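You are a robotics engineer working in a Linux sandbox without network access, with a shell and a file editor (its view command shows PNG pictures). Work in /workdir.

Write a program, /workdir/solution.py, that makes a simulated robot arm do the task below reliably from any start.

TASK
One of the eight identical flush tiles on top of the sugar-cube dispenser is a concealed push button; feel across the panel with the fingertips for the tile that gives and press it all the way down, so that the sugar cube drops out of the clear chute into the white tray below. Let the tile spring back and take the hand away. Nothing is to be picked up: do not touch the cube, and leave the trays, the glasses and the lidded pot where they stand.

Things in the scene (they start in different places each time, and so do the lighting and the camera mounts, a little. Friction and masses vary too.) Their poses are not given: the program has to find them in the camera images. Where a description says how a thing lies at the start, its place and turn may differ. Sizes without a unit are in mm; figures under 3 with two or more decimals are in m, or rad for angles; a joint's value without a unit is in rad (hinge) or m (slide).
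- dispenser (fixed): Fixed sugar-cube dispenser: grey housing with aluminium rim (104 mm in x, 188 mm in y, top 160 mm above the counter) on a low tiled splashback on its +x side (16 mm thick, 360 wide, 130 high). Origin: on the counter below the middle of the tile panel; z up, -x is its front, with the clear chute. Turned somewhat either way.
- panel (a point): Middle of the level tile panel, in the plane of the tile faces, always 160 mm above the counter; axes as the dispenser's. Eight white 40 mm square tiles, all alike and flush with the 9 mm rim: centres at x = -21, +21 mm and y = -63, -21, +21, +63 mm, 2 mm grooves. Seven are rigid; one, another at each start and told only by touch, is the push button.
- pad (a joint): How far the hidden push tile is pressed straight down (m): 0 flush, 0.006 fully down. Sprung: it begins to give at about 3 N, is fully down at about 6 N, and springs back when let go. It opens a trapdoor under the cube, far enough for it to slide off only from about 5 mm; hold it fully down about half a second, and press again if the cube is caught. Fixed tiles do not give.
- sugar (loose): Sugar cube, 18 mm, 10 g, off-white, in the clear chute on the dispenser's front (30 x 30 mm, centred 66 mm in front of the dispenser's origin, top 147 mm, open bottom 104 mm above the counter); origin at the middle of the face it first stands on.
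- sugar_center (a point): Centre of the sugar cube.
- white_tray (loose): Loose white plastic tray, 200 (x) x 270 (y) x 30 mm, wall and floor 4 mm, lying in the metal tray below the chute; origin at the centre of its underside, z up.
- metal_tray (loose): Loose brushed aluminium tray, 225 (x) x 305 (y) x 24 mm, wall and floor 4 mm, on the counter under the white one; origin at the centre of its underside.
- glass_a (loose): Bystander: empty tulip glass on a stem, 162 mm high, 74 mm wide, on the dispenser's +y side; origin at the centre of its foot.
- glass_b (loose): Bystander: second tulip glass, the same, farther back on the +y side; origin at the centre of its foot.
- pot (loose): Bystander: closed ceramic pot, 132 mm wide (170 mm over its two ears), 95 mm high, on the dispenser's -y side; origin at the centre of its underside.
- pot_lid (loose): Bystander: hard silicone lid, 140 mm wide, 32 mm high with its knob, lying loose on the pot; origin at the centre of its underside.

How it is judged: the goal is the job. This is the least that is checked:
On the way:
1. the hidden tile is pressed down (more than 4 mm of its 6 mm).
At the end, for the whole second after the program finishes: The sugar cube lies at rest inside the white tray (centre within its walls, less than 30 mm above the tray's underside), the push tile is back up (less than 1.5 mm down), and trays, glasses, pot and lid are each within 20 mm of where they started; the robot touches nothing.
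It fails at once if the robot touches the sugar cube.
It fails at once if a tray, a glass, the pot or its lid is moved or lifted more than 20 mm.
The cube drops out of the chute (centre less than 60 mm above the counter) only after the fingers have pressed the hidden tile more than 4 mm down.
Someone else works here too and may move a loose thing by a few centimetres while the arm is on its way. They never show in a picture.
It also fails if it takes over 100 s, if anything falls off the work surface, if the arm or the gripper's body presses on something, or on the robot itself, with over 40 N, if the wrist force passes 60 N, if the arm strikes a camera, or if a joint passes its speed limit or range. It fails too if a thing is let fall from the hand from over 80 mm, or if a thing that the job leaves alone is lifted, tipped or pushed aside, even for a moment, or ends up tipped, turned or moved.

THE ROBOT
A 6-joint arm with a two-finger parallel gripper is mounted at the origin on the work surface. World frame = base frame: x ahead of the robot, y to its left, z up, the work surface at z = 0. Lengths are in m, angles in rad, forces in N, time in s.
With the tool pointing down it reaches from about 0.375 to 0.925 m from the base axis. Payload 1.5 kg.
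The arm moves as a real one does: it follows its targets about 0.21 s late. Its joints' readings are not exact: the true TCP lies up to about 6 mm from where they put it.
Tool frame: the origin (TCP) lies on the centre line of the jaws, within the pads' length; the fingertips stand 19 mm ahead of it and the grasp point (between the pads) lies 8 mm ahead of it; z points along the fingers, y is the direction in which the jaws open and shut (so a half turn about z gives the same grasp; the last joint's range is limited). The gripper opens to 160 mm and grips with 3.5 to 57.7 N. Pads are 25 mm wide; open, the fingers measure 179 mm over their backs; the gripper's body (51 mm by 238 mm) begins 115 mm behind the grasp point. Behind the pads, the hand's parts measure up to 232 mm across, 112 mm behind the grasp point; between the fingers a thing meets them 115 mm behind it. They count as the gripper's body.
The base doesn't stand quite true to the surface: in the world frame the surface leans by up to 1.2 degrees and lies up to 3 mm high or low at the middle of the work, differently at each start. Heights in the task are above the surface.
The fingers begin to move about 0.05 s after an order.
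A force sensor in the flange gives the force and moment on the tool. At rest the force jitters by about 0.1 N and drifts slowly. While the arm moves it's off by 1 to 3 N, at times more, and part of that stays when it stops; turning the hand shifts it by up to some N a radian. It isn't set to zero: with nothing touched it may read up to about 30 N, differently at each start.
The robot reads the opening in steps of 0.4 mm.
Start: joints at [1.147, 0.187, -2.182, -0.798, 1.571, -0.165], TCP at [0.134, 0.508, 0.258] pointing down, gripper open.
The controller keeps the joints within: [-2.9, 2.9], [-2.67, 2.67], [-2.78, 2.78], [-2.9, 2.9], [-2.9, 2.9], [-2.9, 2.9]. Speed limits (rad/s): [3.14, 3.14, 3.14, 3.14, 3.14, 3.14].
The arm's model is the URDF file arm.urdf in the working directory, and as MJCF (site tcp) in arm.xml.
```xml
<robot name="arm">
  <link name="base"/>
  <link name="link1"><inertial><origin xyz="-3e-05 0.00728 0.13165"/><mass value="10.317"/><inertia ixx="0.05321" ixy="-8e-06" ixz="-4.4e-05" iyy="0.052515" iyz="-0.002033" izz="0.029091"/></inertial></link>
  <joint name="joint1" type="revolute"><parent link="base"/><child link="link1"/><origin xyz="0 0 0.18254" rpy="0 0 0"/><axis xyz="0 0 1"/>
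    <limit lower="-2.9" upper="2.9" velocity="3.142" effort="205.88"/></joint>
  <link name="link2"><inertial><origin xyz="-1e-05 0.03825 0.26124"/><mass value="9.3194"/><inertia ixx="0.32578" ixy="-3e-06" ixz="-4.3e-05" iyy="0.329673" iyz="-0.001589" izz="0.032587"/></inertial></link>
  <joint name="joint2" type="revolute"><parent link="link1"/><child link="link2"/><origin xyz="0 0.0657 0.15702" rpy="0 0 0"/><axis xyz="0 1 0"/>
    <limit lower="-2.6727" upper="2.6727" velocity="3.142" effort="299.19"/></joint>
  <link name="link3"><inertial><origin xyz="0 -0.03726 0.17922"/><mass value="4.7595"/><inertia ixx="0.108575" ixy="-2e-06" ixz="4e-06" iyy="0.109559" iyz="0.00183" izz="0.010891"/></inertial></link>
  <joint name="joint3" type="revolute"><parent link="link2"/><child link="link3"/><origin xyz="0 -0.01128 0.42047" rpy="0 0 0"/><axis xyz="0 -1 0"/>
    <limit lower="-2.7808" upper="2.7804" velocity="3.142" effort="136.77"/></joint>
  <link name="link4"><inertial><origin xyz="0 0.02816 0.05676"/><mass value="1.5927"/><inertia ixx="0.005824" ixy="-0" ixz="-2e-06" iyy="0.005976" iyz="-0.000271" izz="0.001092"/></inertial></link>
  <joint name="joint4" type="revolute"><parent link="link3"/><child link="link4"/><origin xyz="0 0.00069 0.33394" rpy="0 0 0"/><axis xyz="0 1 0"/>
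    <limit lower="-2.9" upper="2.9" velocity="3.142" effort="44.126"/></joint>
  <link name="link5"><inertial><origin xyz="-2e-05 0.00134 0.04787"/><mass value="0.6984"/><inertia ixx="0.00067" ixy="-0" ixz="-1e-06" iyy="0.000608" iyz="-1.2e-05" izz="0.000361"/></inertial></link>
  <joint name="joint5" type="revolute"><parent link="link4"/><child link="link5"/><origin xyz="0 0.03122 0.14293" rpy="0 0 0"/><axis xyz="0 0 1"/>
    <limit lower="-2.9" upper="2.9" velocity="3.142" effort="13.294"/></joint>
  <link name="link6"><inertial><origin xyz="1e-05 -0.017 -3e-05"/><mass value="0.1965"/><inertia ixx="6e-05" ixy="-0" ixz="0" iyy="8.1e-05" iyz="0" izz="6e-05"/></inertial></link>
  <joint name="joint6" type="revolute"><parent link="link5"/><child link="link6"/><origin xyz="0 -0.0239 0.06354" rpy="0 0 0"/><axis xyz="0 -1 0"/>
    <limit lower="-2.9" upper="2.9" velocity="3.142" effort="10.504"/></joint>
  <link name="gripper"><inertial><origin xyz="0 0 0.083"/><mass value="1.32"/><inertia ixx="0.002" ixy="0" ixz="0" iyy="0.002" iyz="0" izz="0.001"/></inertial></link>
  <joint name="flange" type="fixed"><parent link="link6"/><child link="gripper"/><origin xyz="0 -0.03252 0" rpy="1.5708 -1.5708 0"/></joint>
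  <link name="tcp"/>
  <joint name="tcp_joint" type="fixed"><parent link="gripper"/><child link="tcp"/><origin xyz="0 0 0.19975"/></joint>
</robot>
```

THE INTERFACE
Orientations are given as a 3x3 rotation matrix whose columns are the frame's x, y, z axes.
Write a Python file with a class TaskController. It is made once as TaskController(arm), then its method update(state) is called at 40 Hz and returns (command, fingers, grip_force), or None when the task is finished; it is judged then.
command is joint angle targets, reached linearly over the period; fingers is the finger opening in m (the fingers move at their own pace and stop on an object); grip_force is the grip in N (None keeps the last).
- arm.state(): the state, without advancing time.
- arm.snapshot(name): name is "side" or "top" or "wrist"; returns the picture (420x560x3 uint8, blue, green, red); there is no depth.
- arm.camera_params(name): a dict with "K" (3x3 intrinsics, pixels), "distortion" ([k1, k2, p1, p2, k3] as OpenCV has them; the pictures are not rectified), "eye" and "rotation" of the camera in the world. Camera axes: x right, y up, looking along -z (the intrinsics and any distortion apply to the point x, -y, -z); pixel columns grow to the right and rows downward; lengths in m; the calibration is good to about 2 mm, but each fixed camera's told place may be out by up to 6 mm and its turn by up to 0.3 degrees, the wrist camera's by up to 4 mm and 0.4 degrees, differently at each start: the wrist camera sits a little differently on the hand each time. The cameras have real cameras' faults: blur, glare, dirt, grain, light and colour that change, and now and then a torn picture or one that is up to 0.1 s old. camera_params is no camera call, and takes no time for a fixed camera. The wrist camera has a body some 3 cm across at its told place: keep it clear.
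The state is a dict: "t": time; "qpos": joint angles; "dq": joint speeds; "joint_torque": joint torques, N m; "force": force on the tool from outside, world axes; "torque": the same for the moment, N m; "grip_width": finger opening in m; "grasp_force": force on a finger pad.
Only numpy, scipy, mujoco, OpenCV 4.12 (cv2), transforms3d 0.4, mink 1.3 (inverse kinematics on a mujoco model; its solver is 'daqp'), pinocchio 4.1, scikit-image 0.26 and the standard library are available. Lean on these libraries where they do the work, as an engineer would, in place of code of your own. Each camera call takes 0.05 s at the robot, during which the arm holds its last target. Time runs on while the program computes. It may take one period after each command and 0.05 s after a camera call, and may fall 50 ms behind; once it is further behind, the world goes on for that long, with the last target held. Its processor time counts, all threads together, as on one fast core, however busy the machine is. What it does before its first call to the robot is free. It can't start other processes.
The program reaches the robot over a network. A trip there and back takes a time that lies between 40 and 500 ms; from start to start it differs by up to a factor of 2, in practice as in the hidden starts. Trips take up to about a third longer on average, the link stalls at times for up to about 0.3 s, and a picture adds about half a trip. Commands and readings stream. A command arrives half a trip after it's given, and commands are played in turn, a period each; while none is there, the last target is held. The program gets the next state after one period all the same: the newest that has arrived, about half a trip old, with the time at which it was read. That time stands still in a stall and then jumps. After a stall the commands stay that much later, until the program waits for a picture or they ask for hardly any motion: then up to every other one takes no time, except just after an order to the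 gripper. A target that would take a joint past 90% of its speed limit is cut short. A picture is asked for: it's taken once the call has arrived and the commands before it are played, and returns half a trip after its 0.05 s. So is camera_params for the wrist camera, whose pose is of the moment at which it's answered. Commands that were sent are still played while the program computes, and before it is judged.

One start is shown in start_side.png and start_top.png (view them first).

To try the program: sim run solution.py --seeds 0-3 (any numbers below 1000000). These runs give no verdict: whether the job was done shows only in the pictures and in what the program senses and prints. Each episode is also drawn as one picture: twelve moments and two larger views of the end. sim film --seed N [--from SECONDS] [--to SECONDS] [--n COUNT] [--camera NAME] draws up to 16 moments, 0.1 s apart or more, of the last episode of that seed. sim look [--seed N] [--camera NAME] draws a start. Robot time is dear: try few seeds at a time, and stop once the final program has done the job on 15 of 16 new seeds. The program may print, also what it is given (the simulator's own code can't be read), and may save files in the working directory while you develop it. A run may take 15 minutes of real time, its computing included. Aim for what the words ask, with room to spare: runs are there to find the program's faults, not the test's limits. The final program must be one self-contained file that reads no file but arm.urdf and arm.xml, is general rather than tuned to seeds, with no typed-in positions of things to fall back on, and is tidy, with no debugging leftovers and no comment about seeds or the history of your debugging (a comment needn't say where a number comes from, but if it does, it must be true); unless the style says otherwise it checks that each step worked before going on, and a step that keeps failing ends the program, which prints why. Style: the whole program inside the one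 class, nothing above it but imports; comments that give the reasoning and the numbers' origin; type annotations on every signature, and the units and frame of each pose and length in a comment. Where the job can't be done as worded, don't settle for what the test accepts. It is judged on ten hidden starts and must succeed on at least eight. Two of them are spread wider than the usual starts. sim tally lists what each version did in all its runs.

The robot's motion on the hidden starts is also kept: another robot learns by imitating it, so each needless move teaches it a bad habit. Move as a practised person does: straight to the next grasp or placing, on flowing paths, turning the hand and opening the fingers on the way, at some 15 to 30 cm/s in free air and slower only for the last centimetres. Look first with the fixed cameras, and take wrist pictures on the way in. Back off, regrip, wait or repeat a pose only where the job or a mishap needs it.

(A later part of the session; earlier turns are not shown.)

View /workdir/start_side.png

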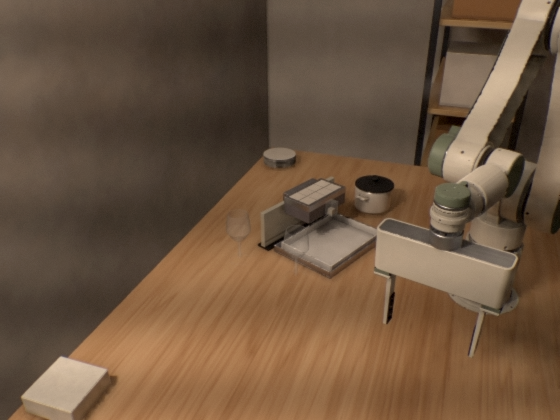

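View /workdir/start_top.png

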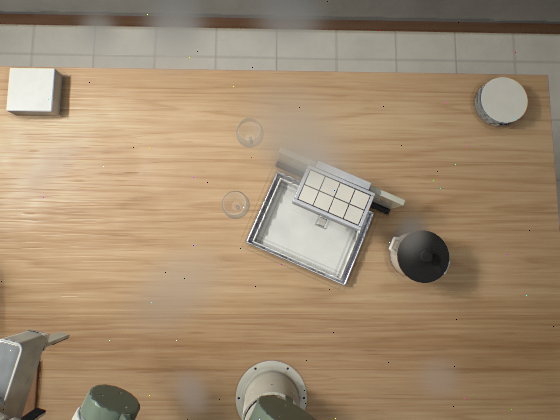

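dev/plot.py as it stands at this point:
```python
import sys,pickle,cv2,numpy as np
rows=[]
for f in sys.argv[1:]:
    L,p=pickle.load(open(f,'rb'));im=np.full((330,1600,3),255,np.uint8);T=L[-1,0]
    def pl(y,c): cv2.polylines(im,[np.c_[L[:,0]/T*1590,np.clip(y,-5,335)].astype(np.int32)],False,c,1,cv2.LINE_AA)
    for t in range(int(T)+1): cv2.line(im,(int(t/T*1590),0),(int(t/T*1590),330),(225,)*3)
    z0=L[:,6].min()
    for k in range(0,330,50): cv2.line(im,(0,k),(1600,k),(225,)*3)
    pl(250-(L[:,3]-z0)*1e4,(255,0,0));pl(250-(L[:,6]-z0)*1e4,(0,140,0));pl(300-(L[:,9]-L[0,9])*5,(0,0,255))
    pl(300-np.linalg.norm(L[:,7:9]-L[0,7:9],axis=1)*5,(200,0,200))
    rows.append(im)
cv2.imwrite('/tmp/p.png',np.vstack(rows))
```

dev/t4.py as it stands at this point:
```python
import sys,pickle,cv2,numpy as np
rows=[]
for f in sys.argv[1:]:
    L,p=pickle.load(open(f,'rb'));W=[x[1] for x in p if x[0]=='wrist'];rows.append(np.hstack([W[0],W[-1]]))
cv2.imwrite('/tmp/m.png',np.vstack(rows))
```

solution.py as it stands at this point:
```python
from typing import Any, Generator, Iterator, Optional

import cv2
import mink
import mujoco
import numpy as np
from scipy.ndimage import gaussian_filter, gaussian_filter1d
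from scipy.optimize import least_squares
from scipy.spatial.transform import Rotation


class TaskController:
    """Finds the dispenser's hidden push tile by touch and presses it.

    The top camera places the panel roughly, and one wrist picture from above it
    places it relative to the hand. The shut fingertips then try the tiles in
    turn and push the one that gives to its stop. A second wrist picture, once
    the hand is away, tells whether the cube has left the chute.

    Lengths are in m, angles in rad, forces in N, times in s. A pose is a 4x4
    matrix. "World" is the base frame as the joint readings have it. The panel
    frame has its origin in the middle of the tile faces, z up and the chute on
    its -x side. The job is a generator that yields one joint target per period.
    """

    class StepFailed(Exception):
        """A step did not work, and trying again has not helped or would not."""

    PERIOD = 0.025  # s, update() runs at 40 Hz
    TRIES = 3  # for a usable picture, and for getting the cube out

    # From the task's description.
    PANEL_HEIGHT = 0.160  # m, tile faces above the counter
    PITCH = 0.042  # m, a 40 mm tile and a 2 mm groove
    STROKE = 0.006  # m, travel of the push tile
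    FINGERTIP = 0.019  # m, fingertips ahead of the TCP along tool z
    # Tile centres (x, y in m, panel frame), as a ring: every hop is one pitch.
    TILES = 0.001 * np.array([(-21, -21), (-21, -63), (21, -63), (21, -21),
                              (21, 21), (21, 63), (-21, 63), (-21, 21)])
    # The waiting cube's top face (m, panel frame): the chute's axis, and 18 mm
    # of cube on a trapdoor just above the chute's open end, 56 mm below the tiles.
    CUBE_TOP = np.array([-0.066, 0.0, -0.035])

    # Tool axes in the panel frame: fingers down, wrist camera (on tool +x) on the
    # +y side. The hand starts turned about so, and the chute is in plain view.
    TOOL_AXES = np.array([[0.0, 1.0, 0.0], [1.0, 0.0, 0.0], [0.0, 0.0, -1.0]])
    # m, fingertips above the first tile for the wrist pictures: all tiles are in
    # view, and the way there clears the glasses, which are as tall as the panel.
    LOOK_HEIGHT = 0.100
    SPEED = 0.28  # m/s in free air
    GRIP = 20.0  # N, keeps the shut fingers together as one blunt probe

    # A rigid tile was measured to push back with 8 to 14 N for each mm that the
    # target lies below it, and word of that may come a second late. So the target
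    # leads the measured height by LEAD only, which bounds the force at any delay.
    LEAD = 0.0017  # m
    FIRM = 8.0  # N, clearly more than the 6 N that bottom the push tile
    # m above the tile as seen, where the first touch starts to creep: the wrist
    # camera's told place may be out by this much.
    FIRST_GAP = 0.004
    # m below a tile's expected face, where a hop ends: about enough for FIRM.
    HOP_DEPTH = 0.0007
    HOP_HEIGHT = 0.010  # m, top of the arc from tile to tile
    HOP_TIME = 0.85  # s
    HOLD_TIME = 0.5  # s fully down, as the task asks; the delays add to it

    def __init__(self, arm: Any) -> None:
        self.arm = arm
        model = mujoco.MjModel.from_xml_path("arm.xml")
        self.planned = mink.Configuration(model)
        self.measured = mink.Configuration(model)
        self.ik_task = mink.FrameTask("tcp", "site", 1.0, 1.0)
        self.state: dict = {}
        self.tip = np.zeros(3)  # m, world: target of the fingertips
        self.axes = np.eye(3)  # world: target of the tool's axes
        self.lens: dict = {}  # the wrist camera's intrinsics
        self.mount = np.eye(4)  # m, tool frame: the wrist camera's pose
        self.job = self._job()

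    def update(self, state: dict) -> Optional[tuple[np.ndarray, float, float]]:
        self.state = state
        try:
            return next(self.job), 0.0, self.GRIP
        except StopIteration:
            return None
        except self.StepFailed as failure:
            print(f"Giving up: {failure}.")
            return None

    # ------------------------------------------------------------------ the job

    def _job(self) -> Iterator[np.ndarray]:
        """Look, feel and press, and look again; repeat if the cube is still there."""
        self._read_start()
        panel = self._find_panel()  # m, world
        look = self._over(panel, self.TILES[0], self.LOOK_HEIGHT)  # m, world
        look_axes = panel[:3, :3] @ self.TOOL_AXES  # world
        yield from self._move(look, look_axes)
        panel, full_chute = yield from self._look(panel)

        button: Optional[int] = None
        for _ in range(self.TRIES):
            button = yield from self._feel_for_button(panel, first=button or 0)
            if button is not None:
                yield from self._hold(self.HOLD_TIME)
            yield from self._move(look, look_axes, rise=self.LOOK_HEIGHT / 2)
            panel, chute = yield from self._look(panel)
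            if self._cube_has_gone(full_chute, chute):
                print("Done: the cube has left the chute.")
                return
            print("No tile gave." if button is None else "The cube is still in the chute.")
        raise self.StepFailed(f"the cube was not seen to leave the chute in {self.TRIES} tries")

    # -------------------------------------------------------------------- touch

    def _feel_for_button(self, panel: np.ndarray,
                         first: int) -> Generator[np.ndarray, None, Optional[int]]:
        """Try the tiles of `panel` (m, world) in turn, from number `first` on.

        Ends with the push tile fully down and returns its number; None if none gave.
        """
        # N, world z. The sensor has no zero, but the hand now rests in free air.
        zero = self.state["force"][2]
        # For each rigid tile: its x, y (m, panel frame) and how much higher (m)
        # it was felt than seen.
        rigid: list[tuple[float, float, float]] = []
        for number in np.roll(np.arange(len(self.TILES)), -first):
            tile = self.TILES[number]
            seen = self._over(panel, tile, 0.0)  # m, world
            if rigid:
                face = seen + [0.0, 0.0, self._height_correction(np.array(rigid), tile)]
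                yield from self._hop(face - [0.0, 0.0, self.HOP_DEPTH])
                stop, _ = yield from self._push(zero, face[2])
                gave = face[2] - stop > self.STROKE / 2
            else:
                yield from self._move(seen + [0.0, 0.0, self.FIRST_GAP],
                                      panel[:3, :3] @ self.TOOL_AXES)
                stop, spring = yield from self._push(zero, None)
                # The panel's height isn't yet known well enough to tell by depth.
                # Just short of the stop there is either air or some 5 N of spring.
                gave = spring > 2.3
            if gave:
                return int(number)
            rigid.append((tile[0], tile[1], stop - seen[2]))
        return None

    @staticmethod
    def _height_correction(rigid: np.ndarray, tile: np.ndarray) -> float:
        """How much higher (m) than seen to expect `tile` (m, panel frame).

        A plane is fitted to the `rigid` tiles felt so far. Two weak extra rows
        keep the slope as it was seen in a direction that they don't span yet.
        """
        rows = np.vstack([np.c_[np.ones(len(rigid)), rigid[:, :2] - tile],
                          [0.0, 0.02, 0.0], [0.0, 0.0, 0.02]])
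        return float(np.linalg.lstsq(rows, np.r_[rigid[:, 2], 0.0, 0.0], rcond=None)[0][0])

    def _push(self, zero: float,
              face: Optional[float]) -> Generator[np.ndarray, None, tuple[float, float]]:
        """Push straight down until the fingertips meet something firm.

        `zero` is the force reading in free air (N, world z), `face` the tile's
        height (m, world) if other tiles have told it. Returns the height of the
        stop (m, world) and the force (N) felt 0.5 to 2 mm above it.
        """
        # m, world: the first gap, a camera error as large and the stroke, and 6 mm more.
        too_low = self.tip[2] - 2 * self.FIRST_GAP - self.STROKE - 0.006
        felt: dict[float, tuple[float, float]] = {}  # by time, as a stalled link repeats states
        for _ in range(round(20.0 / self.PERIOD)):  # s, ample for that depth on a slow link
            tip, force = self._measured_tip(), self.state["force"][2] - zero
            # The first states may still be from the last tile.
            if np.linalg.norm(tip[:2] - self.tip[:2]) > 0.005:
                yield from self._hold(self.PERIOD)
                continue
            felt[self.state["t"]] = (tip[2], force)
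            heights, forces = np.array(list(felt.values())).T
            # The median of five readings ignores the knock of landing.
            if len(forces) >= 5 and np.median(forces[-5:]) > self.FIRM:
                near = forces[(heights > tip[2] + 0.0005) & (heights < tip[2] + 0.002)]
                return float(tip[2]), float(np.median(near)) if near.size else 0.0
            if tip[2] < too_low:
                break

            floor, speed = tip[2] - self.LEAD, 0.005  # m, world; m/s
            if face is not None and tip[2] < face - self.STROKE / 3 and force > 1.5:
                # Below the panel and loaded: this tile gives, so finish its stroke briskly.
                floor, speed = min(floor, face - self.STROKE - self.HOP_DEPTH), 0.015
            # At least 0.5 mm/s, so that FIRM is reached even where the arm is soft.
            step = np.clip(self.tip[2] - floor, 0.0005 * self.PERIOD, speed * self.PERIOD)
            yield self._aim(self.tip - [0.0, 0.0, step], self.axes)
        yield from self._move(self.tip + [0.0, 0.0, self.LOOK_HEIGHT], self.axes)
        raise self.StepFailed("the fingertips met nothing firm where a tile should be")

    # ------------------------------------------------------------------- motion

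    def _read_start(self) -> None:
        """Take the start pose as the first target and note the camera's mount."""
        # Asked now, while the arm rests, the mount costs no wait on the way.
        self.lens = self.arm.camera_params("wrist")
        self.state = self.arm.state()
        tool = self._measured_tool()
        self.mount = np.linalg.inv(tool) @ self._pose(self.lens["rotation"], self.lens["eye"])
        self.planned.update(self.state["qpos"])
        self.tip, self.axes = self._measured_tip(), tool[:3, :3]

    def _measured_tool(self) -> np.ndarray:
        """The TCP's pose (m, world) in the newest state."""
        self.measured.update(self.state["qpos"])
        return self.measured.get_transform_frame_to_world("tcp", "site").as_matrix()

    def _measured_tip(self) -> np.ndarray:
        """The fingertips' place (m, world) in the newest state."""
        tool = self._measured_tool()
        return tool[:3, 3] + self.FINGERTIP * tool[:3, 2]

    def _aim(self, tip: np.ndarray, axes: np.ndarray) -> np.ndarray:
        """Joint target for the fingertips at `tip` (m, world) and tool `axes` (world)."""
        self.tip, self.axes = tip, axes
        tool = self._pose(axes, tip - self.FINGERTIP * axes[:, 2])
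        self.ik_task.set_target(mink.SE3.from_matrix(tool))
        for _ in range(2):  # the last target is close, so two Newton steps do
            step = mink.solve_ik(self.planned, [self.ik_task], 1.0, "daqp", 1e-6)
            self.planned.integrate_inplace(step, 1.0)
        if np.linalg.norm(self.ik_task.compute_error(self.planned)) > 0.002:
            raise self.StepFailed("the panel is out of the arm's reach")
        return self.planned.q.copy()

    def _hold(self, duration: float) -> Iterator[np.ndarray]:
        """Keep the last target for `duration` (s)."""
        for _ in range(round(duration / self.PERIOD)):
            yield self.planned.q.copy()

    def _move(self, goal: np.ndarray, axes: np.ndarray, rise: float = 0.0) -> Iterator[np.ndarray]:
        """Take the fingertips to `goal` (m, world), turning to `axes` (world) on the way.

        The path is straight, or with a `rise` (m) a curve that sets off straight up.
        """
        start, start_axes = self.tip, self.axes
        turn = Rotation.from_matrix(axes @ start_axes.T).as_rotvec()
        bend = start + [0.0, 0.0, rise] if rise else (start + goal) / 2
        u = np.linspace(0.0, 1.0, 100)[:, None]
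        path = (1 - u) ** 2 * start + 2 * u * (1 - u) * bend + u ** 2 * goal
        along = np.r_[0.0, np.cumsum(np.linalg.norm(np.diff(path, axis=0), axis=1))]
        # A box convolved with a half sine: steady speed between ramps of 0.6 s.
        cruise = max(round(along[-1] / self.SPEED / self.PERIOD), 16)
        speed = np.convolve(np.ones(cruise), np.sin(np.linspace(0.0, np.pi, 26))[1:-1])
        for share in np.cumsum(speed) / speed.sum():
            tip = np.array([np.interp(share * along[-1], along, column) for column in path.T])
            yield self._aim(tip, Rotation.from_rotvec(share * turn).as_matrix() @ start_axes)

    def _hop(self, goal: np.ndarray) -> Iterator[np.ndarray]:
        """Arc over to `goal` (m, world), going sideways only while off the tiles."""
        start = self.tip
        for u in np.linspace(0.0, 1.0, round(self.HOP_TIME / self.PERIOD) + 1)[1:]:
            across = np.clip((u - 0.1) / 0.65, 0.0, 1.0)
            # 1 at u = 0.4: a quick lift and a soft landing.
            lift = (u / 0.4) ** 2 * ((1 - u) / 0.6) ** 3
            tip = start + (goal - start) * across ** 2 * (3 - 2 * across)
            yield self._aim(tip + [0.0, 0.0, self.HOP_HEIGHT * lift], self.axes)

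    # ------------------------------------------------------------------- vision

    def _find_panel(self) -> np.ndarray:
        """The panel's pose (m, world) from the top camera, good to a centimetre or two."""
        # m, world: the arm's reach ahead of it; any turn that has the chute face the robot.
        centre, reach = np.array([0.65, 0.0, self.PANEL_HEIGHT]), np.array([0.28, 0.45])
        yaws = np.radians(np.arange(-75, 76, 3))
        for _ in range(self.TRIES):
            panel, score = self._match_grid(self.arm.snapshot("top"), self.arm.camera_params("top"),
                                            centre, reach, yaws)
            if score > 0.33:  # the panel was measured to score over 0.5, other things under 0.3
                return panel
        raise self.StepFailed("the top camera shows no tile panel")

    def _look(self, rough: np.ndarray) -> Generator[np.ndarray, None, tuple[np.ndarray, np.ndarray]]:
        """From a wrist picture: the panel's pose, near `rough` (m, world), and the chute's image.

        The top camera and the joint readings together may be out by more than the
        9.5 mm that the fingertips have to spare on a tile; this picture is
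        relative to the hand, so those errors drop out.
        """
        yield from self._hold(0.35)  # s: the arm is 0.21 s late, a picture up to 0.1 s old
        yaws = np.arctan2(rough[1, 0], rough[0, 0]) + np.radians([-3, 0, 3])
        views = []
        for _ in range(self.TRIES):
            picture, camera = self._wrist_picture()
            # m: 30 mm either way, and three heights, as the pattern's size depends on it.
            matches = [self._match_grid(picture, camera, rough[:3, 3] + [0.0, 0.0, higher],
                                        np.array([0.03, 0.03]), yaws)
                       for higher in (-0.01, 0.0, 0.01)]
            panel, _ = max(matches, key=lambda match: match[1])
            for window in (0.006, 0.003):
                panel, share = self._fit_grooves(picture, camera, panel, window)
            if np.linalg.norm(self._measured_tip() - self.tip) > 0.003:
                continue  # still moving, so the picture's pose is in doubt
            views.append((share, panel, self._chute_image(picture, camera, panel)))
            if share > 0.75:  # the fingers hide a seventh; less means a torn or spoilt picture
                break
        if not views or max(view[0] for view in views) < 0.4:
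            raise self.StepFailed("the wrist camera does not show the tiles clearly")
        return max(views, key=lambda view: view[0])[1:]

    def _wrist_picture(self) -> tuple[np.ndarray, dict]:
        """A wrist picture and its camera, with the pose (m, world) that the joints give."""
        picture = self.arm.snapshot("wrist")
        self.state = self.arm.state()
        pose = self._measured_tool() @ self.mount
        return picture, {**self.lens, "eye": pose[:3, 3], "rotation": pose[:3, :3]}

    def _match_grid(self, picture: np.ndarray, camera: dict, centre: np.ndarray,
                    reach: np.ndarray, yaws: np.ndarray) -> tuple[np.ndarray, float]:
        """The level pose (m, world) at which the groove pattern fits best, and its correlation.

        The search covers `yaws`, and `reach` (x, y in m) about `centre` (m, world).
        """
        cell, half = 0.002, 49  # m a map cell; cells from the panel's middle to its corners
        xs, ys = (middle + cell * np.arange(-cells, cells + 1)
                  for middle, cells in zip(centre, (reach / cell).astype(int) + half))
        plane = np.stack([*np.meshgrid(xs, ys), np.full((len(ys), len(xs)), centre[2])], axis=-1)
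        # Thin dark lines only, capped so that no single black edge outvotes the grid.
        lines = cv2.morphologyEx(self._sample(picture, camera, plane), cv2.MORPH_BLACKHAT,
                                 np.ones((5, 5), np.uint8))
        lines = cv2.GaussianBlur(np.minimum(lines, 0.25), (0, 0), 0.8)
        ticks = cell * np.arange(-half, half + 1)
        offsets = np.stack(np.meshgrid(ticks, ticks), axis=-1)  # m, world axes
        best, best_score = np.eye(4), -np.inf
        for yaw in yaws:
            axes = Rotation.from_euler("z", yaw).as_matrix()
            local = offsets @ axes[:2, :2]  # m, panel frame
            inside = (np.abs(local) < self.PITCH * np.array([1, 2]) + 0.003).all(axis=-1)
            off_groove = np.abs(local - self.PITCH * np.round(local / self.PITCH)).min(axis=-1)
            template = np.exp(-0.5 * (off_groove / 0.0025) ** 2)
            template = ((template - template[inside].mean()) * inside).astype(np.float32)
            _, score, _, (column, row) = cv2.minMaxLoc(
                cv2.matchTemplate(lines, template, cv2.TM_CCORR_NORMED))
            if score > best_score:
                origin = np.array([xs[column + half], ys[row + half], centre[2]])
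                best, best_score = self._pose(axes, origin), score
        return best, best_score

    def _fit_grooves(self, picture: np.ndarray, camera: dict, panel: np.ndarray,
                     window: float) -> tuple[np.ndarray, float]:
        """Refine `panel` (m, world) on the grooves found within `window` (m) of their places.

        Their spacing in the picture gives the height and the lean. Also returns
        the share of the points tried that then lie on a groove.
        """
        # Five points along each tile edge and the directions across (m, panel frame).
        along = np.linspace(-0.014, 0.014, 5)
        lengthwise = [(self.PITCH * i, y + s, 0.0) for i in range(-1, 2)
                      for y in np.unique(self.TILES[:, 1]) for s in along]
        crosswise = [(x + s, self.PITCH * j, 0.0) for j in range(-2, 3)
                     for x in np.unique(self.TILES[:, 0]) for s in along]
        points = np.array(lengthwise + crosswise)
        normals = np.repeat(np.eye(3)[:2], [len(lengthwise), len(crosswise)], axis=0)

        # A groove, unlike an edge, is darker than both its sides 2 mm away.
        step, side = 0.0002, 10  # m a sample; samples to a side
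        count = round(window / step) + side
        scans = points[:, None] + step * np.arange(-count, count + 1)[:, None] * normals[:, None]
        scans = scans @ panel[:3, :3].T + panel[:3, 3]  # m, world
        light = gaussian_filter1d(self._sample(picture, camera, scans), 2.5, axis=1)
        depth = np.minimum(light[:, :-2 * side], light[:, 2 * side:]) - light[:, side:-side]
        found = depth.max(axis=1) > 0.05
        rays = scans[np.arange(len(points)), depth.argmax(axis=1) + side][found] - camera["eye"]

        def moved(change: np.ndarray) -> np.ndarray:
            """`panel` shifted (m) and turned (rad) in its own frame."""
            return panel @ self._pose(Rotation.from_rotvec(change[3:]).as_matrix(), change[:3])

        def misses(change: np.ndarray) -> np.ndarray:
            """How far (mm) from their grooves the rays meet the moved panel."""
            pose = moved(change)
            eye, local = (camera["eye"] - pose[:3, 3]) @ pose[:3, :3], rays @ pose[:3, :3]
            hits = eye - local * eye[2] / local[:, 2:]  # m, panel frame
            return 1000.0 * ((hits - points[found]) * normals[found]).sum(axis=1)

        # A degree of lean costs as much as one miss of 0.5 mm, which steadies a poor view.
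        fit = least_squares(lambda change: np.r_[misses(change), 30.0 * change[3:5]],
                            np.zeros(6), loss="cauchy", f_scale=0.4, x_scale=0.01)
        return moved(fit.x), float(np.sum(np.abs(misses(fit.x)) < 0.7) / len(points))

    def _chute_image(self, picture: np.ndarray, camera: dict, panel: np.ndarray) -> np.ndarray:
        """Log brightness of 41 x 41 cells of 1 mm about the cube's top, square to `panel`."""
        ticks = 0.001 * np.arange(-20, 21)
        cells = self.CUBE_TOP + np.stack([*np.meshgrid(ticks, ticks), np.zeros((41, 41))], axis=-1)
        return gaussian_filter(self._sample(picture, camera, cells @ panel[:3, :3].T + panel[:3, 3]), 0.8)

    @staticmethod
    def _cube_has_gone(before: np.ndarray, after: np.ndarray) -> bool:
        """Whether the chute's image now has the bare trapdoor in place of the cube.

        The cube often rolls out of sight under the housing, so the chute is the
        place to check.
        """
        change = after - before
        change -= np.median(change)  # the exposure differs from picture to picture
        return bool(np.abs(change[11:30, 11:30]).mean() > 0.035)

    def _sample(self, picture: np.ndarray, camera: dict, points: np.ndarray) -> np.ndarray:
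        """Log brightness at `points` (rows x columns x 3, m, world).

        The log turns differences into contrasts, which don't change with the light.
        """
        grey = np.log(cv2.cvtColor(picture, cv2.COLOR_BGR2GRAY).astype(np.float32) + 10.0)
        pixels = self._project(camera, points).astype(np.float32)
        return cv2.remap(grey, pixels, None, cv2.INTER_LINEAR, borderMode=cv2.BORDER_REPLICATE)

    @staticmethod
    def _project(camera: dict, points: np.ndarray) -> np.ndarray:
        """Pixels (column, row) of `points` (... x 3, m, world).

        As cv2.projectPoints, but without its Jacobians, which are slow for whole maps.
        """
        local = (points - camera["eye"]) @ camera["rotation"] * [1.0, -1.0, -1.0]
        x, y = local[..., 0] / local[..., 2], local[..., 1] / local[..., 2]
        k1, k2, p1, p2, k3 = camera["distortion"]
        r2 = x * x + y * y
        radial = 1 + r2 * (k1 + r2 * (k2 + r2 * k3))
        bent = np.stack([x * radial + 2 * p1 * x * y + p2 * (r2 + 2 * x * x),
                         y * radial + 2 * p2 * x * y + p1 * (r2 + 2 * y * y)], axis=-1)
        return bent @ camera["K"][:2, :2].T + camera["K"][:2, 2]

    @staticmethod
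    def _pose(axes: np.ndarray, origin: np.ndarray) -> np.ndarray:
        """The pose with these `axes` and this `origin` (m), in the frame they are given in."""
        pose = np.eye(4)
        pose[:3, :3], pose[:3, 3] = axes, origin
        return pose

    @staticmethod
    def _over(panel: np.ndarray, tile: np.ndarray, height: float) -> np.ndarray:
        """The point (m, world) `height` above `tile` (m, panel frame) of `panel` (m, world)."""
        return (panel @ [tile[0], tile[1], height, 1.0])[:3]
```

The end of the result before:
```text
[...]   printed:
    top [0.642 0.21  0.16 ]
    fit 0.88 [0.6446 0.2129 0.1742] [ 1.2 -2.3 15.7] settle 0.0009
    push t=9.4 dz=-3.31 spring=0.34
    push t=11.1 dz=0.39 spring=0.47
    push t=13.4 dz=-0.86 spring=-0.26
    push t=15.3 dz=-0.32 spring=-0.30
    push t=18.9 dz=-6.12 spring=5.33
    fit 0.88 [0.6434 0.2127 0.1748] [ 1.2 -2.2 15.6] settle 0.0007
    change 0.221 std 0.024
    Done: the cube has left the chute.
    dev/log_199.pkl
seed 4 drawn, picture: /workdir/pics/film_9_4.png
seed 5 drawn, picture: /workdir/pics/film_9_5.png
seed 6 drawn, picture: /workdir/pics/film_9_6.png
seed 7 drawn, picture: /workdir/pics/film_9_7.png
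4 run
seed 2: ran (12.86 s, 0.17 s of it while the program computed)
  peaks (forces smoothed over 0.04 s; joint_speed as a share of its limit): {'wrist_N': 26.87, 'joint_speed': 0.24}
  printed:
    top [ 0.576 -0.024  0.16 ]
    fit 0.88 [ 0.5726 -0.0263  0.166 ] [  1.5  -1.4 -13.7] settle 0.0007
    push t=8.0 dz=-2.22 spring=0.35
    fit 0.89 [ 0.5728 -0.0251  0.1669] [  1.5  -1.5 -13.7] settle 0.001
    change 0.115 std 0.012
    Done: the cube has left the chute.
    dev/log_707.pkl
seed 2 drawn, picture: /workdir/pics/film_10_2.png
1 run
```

```bash
cd /workdir; cat > dev/t6.py <<'E'
import sys,pickle,time;sys.path.insert(0,'.')
from solution import *
c=TaskController(None);rows=[]
def views(f):
    L,p=pickle.load(open(f,'rb'))
    rough,s=c._match_grid(*p[0][1:],np.array([.65,0,.16]),np.array([.28,.45]),np.radians(np.arange(-66,67,3)))
    yaw=np.arctan2(rough[1,0],rough[0,0]);out=[]
    for im,cam in [x[1:] for x in p if x[0]=='wrist']:
        P,s=max([c._match_grid(im,cam,rough[:3,3]+[0,0,h],np.array([.03,.03]),yaw+np.radians([-3,0,3])) for h in (-.01,0,.01)],key=lambda m:m[1])
        for w in (.006,.003):P,sh=c._fit_grooves(im,cam,P,w)
        out.append((im,cam,P))
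    return out
if __name__=='__main__':
  for f in sys.argv[1:]:
    V=views(f);Z=[c._chute_image(*v) for v in (V[0],V[1])];Z=[z-np.median(z) for z in Z];Z.append(Z[1]-Z[0])
    g=[cv2.cvtColor(cv2.resize(np.clip(128+z[::-1]*500,0,255).astype(np.uint8),(200,200)),cv2.COLOR_GRAY2BGR) for z in Z]
    for im,cam,P in V[:2]:
        u,v=c._project(cam,P[:3,:3]@c.CUBE_TOP+P[:3,3]).astype(int);g.append(cv2.resize(im[v-30:v+30,u-30:u+30],(200,200),interpolation=cv2.INTER_CUBIC))
    rows.append(np.vstack(g))
  cv2.imwrite('/tmp/m.png',np.hstack(rows))
E
sed -i 's/\.0066/.0042/g' dev/jab.py; sim run dev/jab.py --seeds 2 | tee /tmp/o.txt
python3 dev/t6.py dev/log_{325,923,857,199,544,794}.pkl $(grep -o 'dev/log.*pkl' /tmp/o.txt)
```

View /tmp/m.png

```text
seed 2: ran (20.64 s, 0.17 s of it while the program computed)
  peaks (forces smoothed over 0.04 s; joint_speed as a share of its limit): {'wrist_N': 28.37, 'joint_speed': 0.24}
  printed:
    top [ 0.576 -0.024  0.16 ]
    fit 0.88 [ 0.5726 -0.0263  0.166 ] [  1.5  -1.4 -13.7] settle 0.0007
    push t=8.0 dz=-2.22 spring=0.35
    fit 0.89 [ 0.5728 -0.0251  0.1668] [  1.6  -1.6 -13.7] settle 0.001
    change 0.027 std 0.023
    The cube is still in the chute.
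    push t=17.0 dz=-8.38 spring=5.45
    fit 0.89 [ 0.5727 -0.0254  0.167 ] [  1.5  -1.5 -13.7] settle 0.0009
    change 0.118 std 0.013
    Done: the cube has left the chute.
    dev/log_808.pkl
seed 2 drawn, picture: /workdir/pics/film_11_2.png
1 run
```

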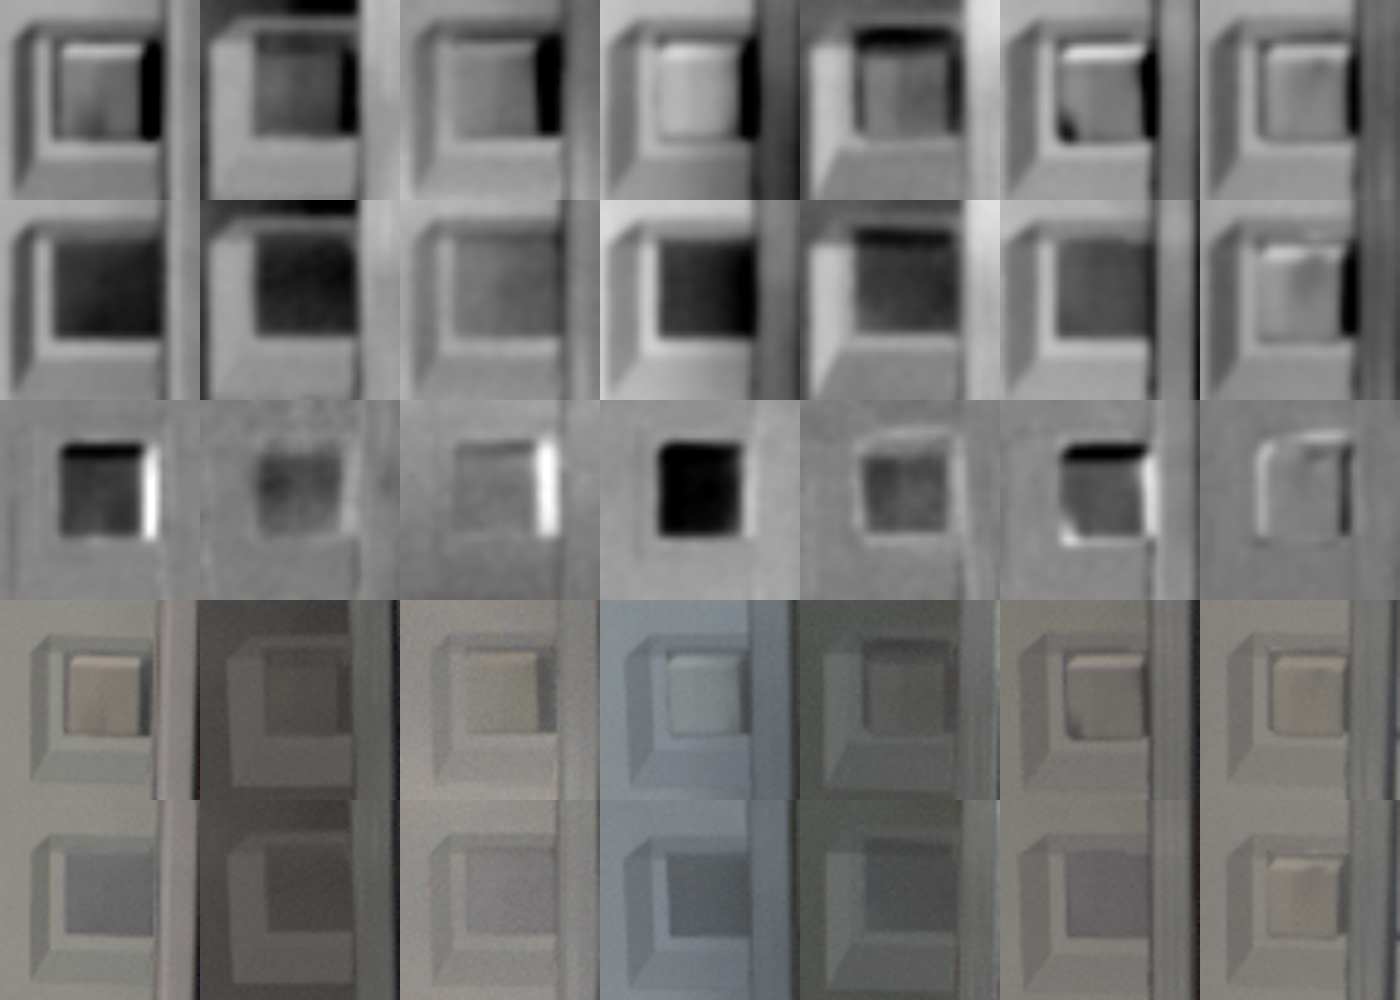

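```bash
cd /workdir; cat > dev/t7.py <<'E'
import sys;sys.path.insert(0,'dev')
from t6 import *
for f in sys.argv[1:]:
    V=views(f);Z=[np.stack([c._chute_image(cv2.cvtColor(v[0][...,k],cv2.COLOR_GRAY2BGR),*v[1:]) for k in range(3)],-1) for v in V]
    for z in Z[1:]:
        d=z-Z[0];d=d-np.median(d[:,:11],axis=(0,1));m=d[15:26,15:26].mean((0,1));print(f,m.round(3),'lum %.3f yellow %.3f'%(m.mean(),(m[1]+m[2])/2-m[0]))
E
python3 dev/t7.py dev/log_*.pkl
```

```text
dev/log_199.pkl [-0.273 -0.288 -0.295] lum -0.285 yellow -0.019
dev/log_325.pkl [-0.071 -0.143 -0.172] lum -0.129 yellow -0.087
dev/log_405.pkl [-0.102 -0.141 -0.161] lum -0.135 yellow -0.049
dev/log_544.pkl [-0.069 -0.099 -0.113] lum -0.094 yellow -0.037
dev/log_707.pkl [-0.106 -0.147 -0.167] lum -0.140 yellow -0.051
dev/log_794.pkl [-0.066 -0.111 -0.101] lum -0.093 yellow -0.040
dev/log_808.pkl [0.005 0.004 0.005] lum 0.005 yellow -0.001
dev/log_808.pkl [-0.109 -0.146 -0.165] lum -0.140 yellow -0.047
dev/log_857.pkl [ 0.019 -0.038 -0.032] lum -0.017 yellow -0.055
dev/log_923.pkl [-0.066 -0.089 -0.091] lum -0.082 yellow -0.024
```

```bash
cd /workdir; python3 - <<'E'
s=open('solution.py').read()
a=s.index('    def _chute_image');b=s.index('    @staticmethod\n    def _project')
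s=s[:a]+'''    def _cube_colour(self, picture: np.ndarray, camera: dict, panel: np.ndarray) -> np.ndarray:
        """Log blue, green and red of the place where the cube waits, for `panel` (m, world).

        It is taken relative to the chute's front wall and the tray beyond, as
        exposure and white balance differ from picture to picture.
        """
        ticks = 0.001 * np.arange(-20, 21)  # m, panel frame: columns run along x
        cells = self.CUBE_TOP + np.stack([*np.meshgrid(ticks, ticks), np.zeros((41, 41))], axis=-1)
        patch = self._sample(picture, camera, cells @ panel[:3, :3].T + panel[:3, 3])
        # The middle 11 mm only, which stay on the cube if it merely shifts.
        return patch[15:26, 15:26].mean(axis=(0, 1)) - np.median(patch[:, :11], axis=(0, 1))

    @staticmethod
    def _cube_has_gone(before: np.ndarray, after: np.ndarray) -> bool:
        """Whether the grey trapdoor now shows in place of the off-white cube.

        The cube often rolls out of sight under the housing, so the chute is the
        place to check. In some light the two differ in hue alone.
        """
        blue, green, red = after - before
        brightness, yellowness = (blue + green + red) / 3, (green + red) / 2 - blue
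        # Measured: about 0.1 or more with the cube gone, under 0.01 with it there.
        return bool(np.hypot(brightness, 2 * yellowness) > 0.04)

    def _sample(self, picture: np.ndarray, camera: dict, points: np.ndarray) -> np.ndarray:
        """Log blue, green and red at `points` (rows x columns x 3, m, world).

        The log turns differences into contrasts, which don't change with the light.
        """
        pixels = self._project(camera, points).astype(np.float32)
        return cv2.remap(np.log(picture.astype(np.float32) + 10.0), pixels, None,
                         cv2.INTER_LINEAR, borderMode=cv2.BORDER_REPLICATE)

'''+s[b:]
s=s.replace("import gaussian_filter, gaussian_filter1d","import gaussian_filter1d")
s=s.replace("self._chute_image(","self._cube_colour(")
s=s.replace("""        lines = cv2.morphologyEx(self._sample(picture, camera, plane), cv2.MORPH_BLACKHAT,
                                 np.ones((5, 5), np.uint8))""","""        lines = cv2.morphologyEx(self._sample(picture, camera, plane).mean(axis=-1),
                                 cv2.MORPH_BLACKHAT, np.ones((5, 5), np.uint8))""")
s=s.replace("self._sample(picture, camera, scans), 2.5","self._sample(picture, camera, scans).mean(axis=-1), 2.5")
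s=s.replace("panel, full_chute =","panel, before =").replace("panel, chute =","panel, after =").replace("(full_chute, chute)","(before, after)")
s=s.replace('''    def _look(self, rough: np.ndarray) -> Generator[np.ndarray, None, tuple[np.ndarray, np.ndarray]]:
        """From a wrist picture: the panel's pose, near `rough` (m, world), and the chute's image.
''','''    def _look(self,
              rough: np.ndarray) -> Generator[np.ndarray, None, tuple[np.ndarray, np.ndarray]]:
        """From a wrist picture: the panel's pose near `rough` (m, world), and the chute's colour.
''')
open('solution.py','w').write(s)
w=open('dev/wrap.txt').read();w=w[:w.index('    def _cube_has_gone')]+'''    def _cube_has_gone(s,b,a):
        B,G,R=a-b;print('change %.3f'%np.hypot((B+G+R)/3,G+R-2*B)); return super()._cube_has_gone(b,a)
'''
open('dev/wrap.txt','w').write(w)
E
cat > dev/t8.py <<'E'
import sys;sys.path.insert(0,'dev')
from t6 import *
G=[]
for f in sys.argv[1:]:
    V=views(f);C=[c._cube_colour(*v) for v in V];print(f,[round(float(np.hypot((a-C[0]).mean(),(a-C[0])@[-2,1,1])),3) for a in C[1:]])
    L,p=pickle.load(open(f,'rb'));im,cam,P=V[-1];tip=L[-1,4:7]
    rough,s=c._match_grid(*p[0][1:],np.array([.65,0,.16]),np.array([.28,.45]),np.radians(np.arange(-75,76,3)));print('  top score',s)
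    R=rough[:3,:3];a=np.arange(-.02,.02,.0002);X,Y=np.meshgrid(a,.0125-a)
    uv=c._project(cam,np.stack([X,Y,X*0],-1)@R.T+tip).astype(np.float32);g=cv2.remap(im,uv,None,cv2.INTER_CUBIC)
    cv2.line(g,(0,100),(200,100),(0,255,0));cv2.line(g,(100,0),(100,200),(0,255,0));G.append(g)
cv2.imwrite('/tmp/m.png',np.hstack(G))
E
python3 dev/t8.py dev/log_{325,923,857,199,544,794,808}.pkl; python3 dev/plot.py dev/log_{325,857,199}.pkl
```

View /tmp/m.png

View /tmp/p.png

```text
dev/log_325.pkl [0.211]
  top score 0.5489399433135986
dev/log_923.pkl [0.099]
  top score 0.6049733757972717
dev/log_857.pkl [0.115]
  top score 0.5816957354545593
dev/log_199.pkl [0.297]
  top score 0.540002167224884
dev/log_544.pkl [0.112]
  top score 0.6205335855484009
dev/log_794.pkl [0.145]
  top score 0.562837541103363
dev/log_808.pkl [0.011, 0.163]
  top score 0.5484945178031921
```

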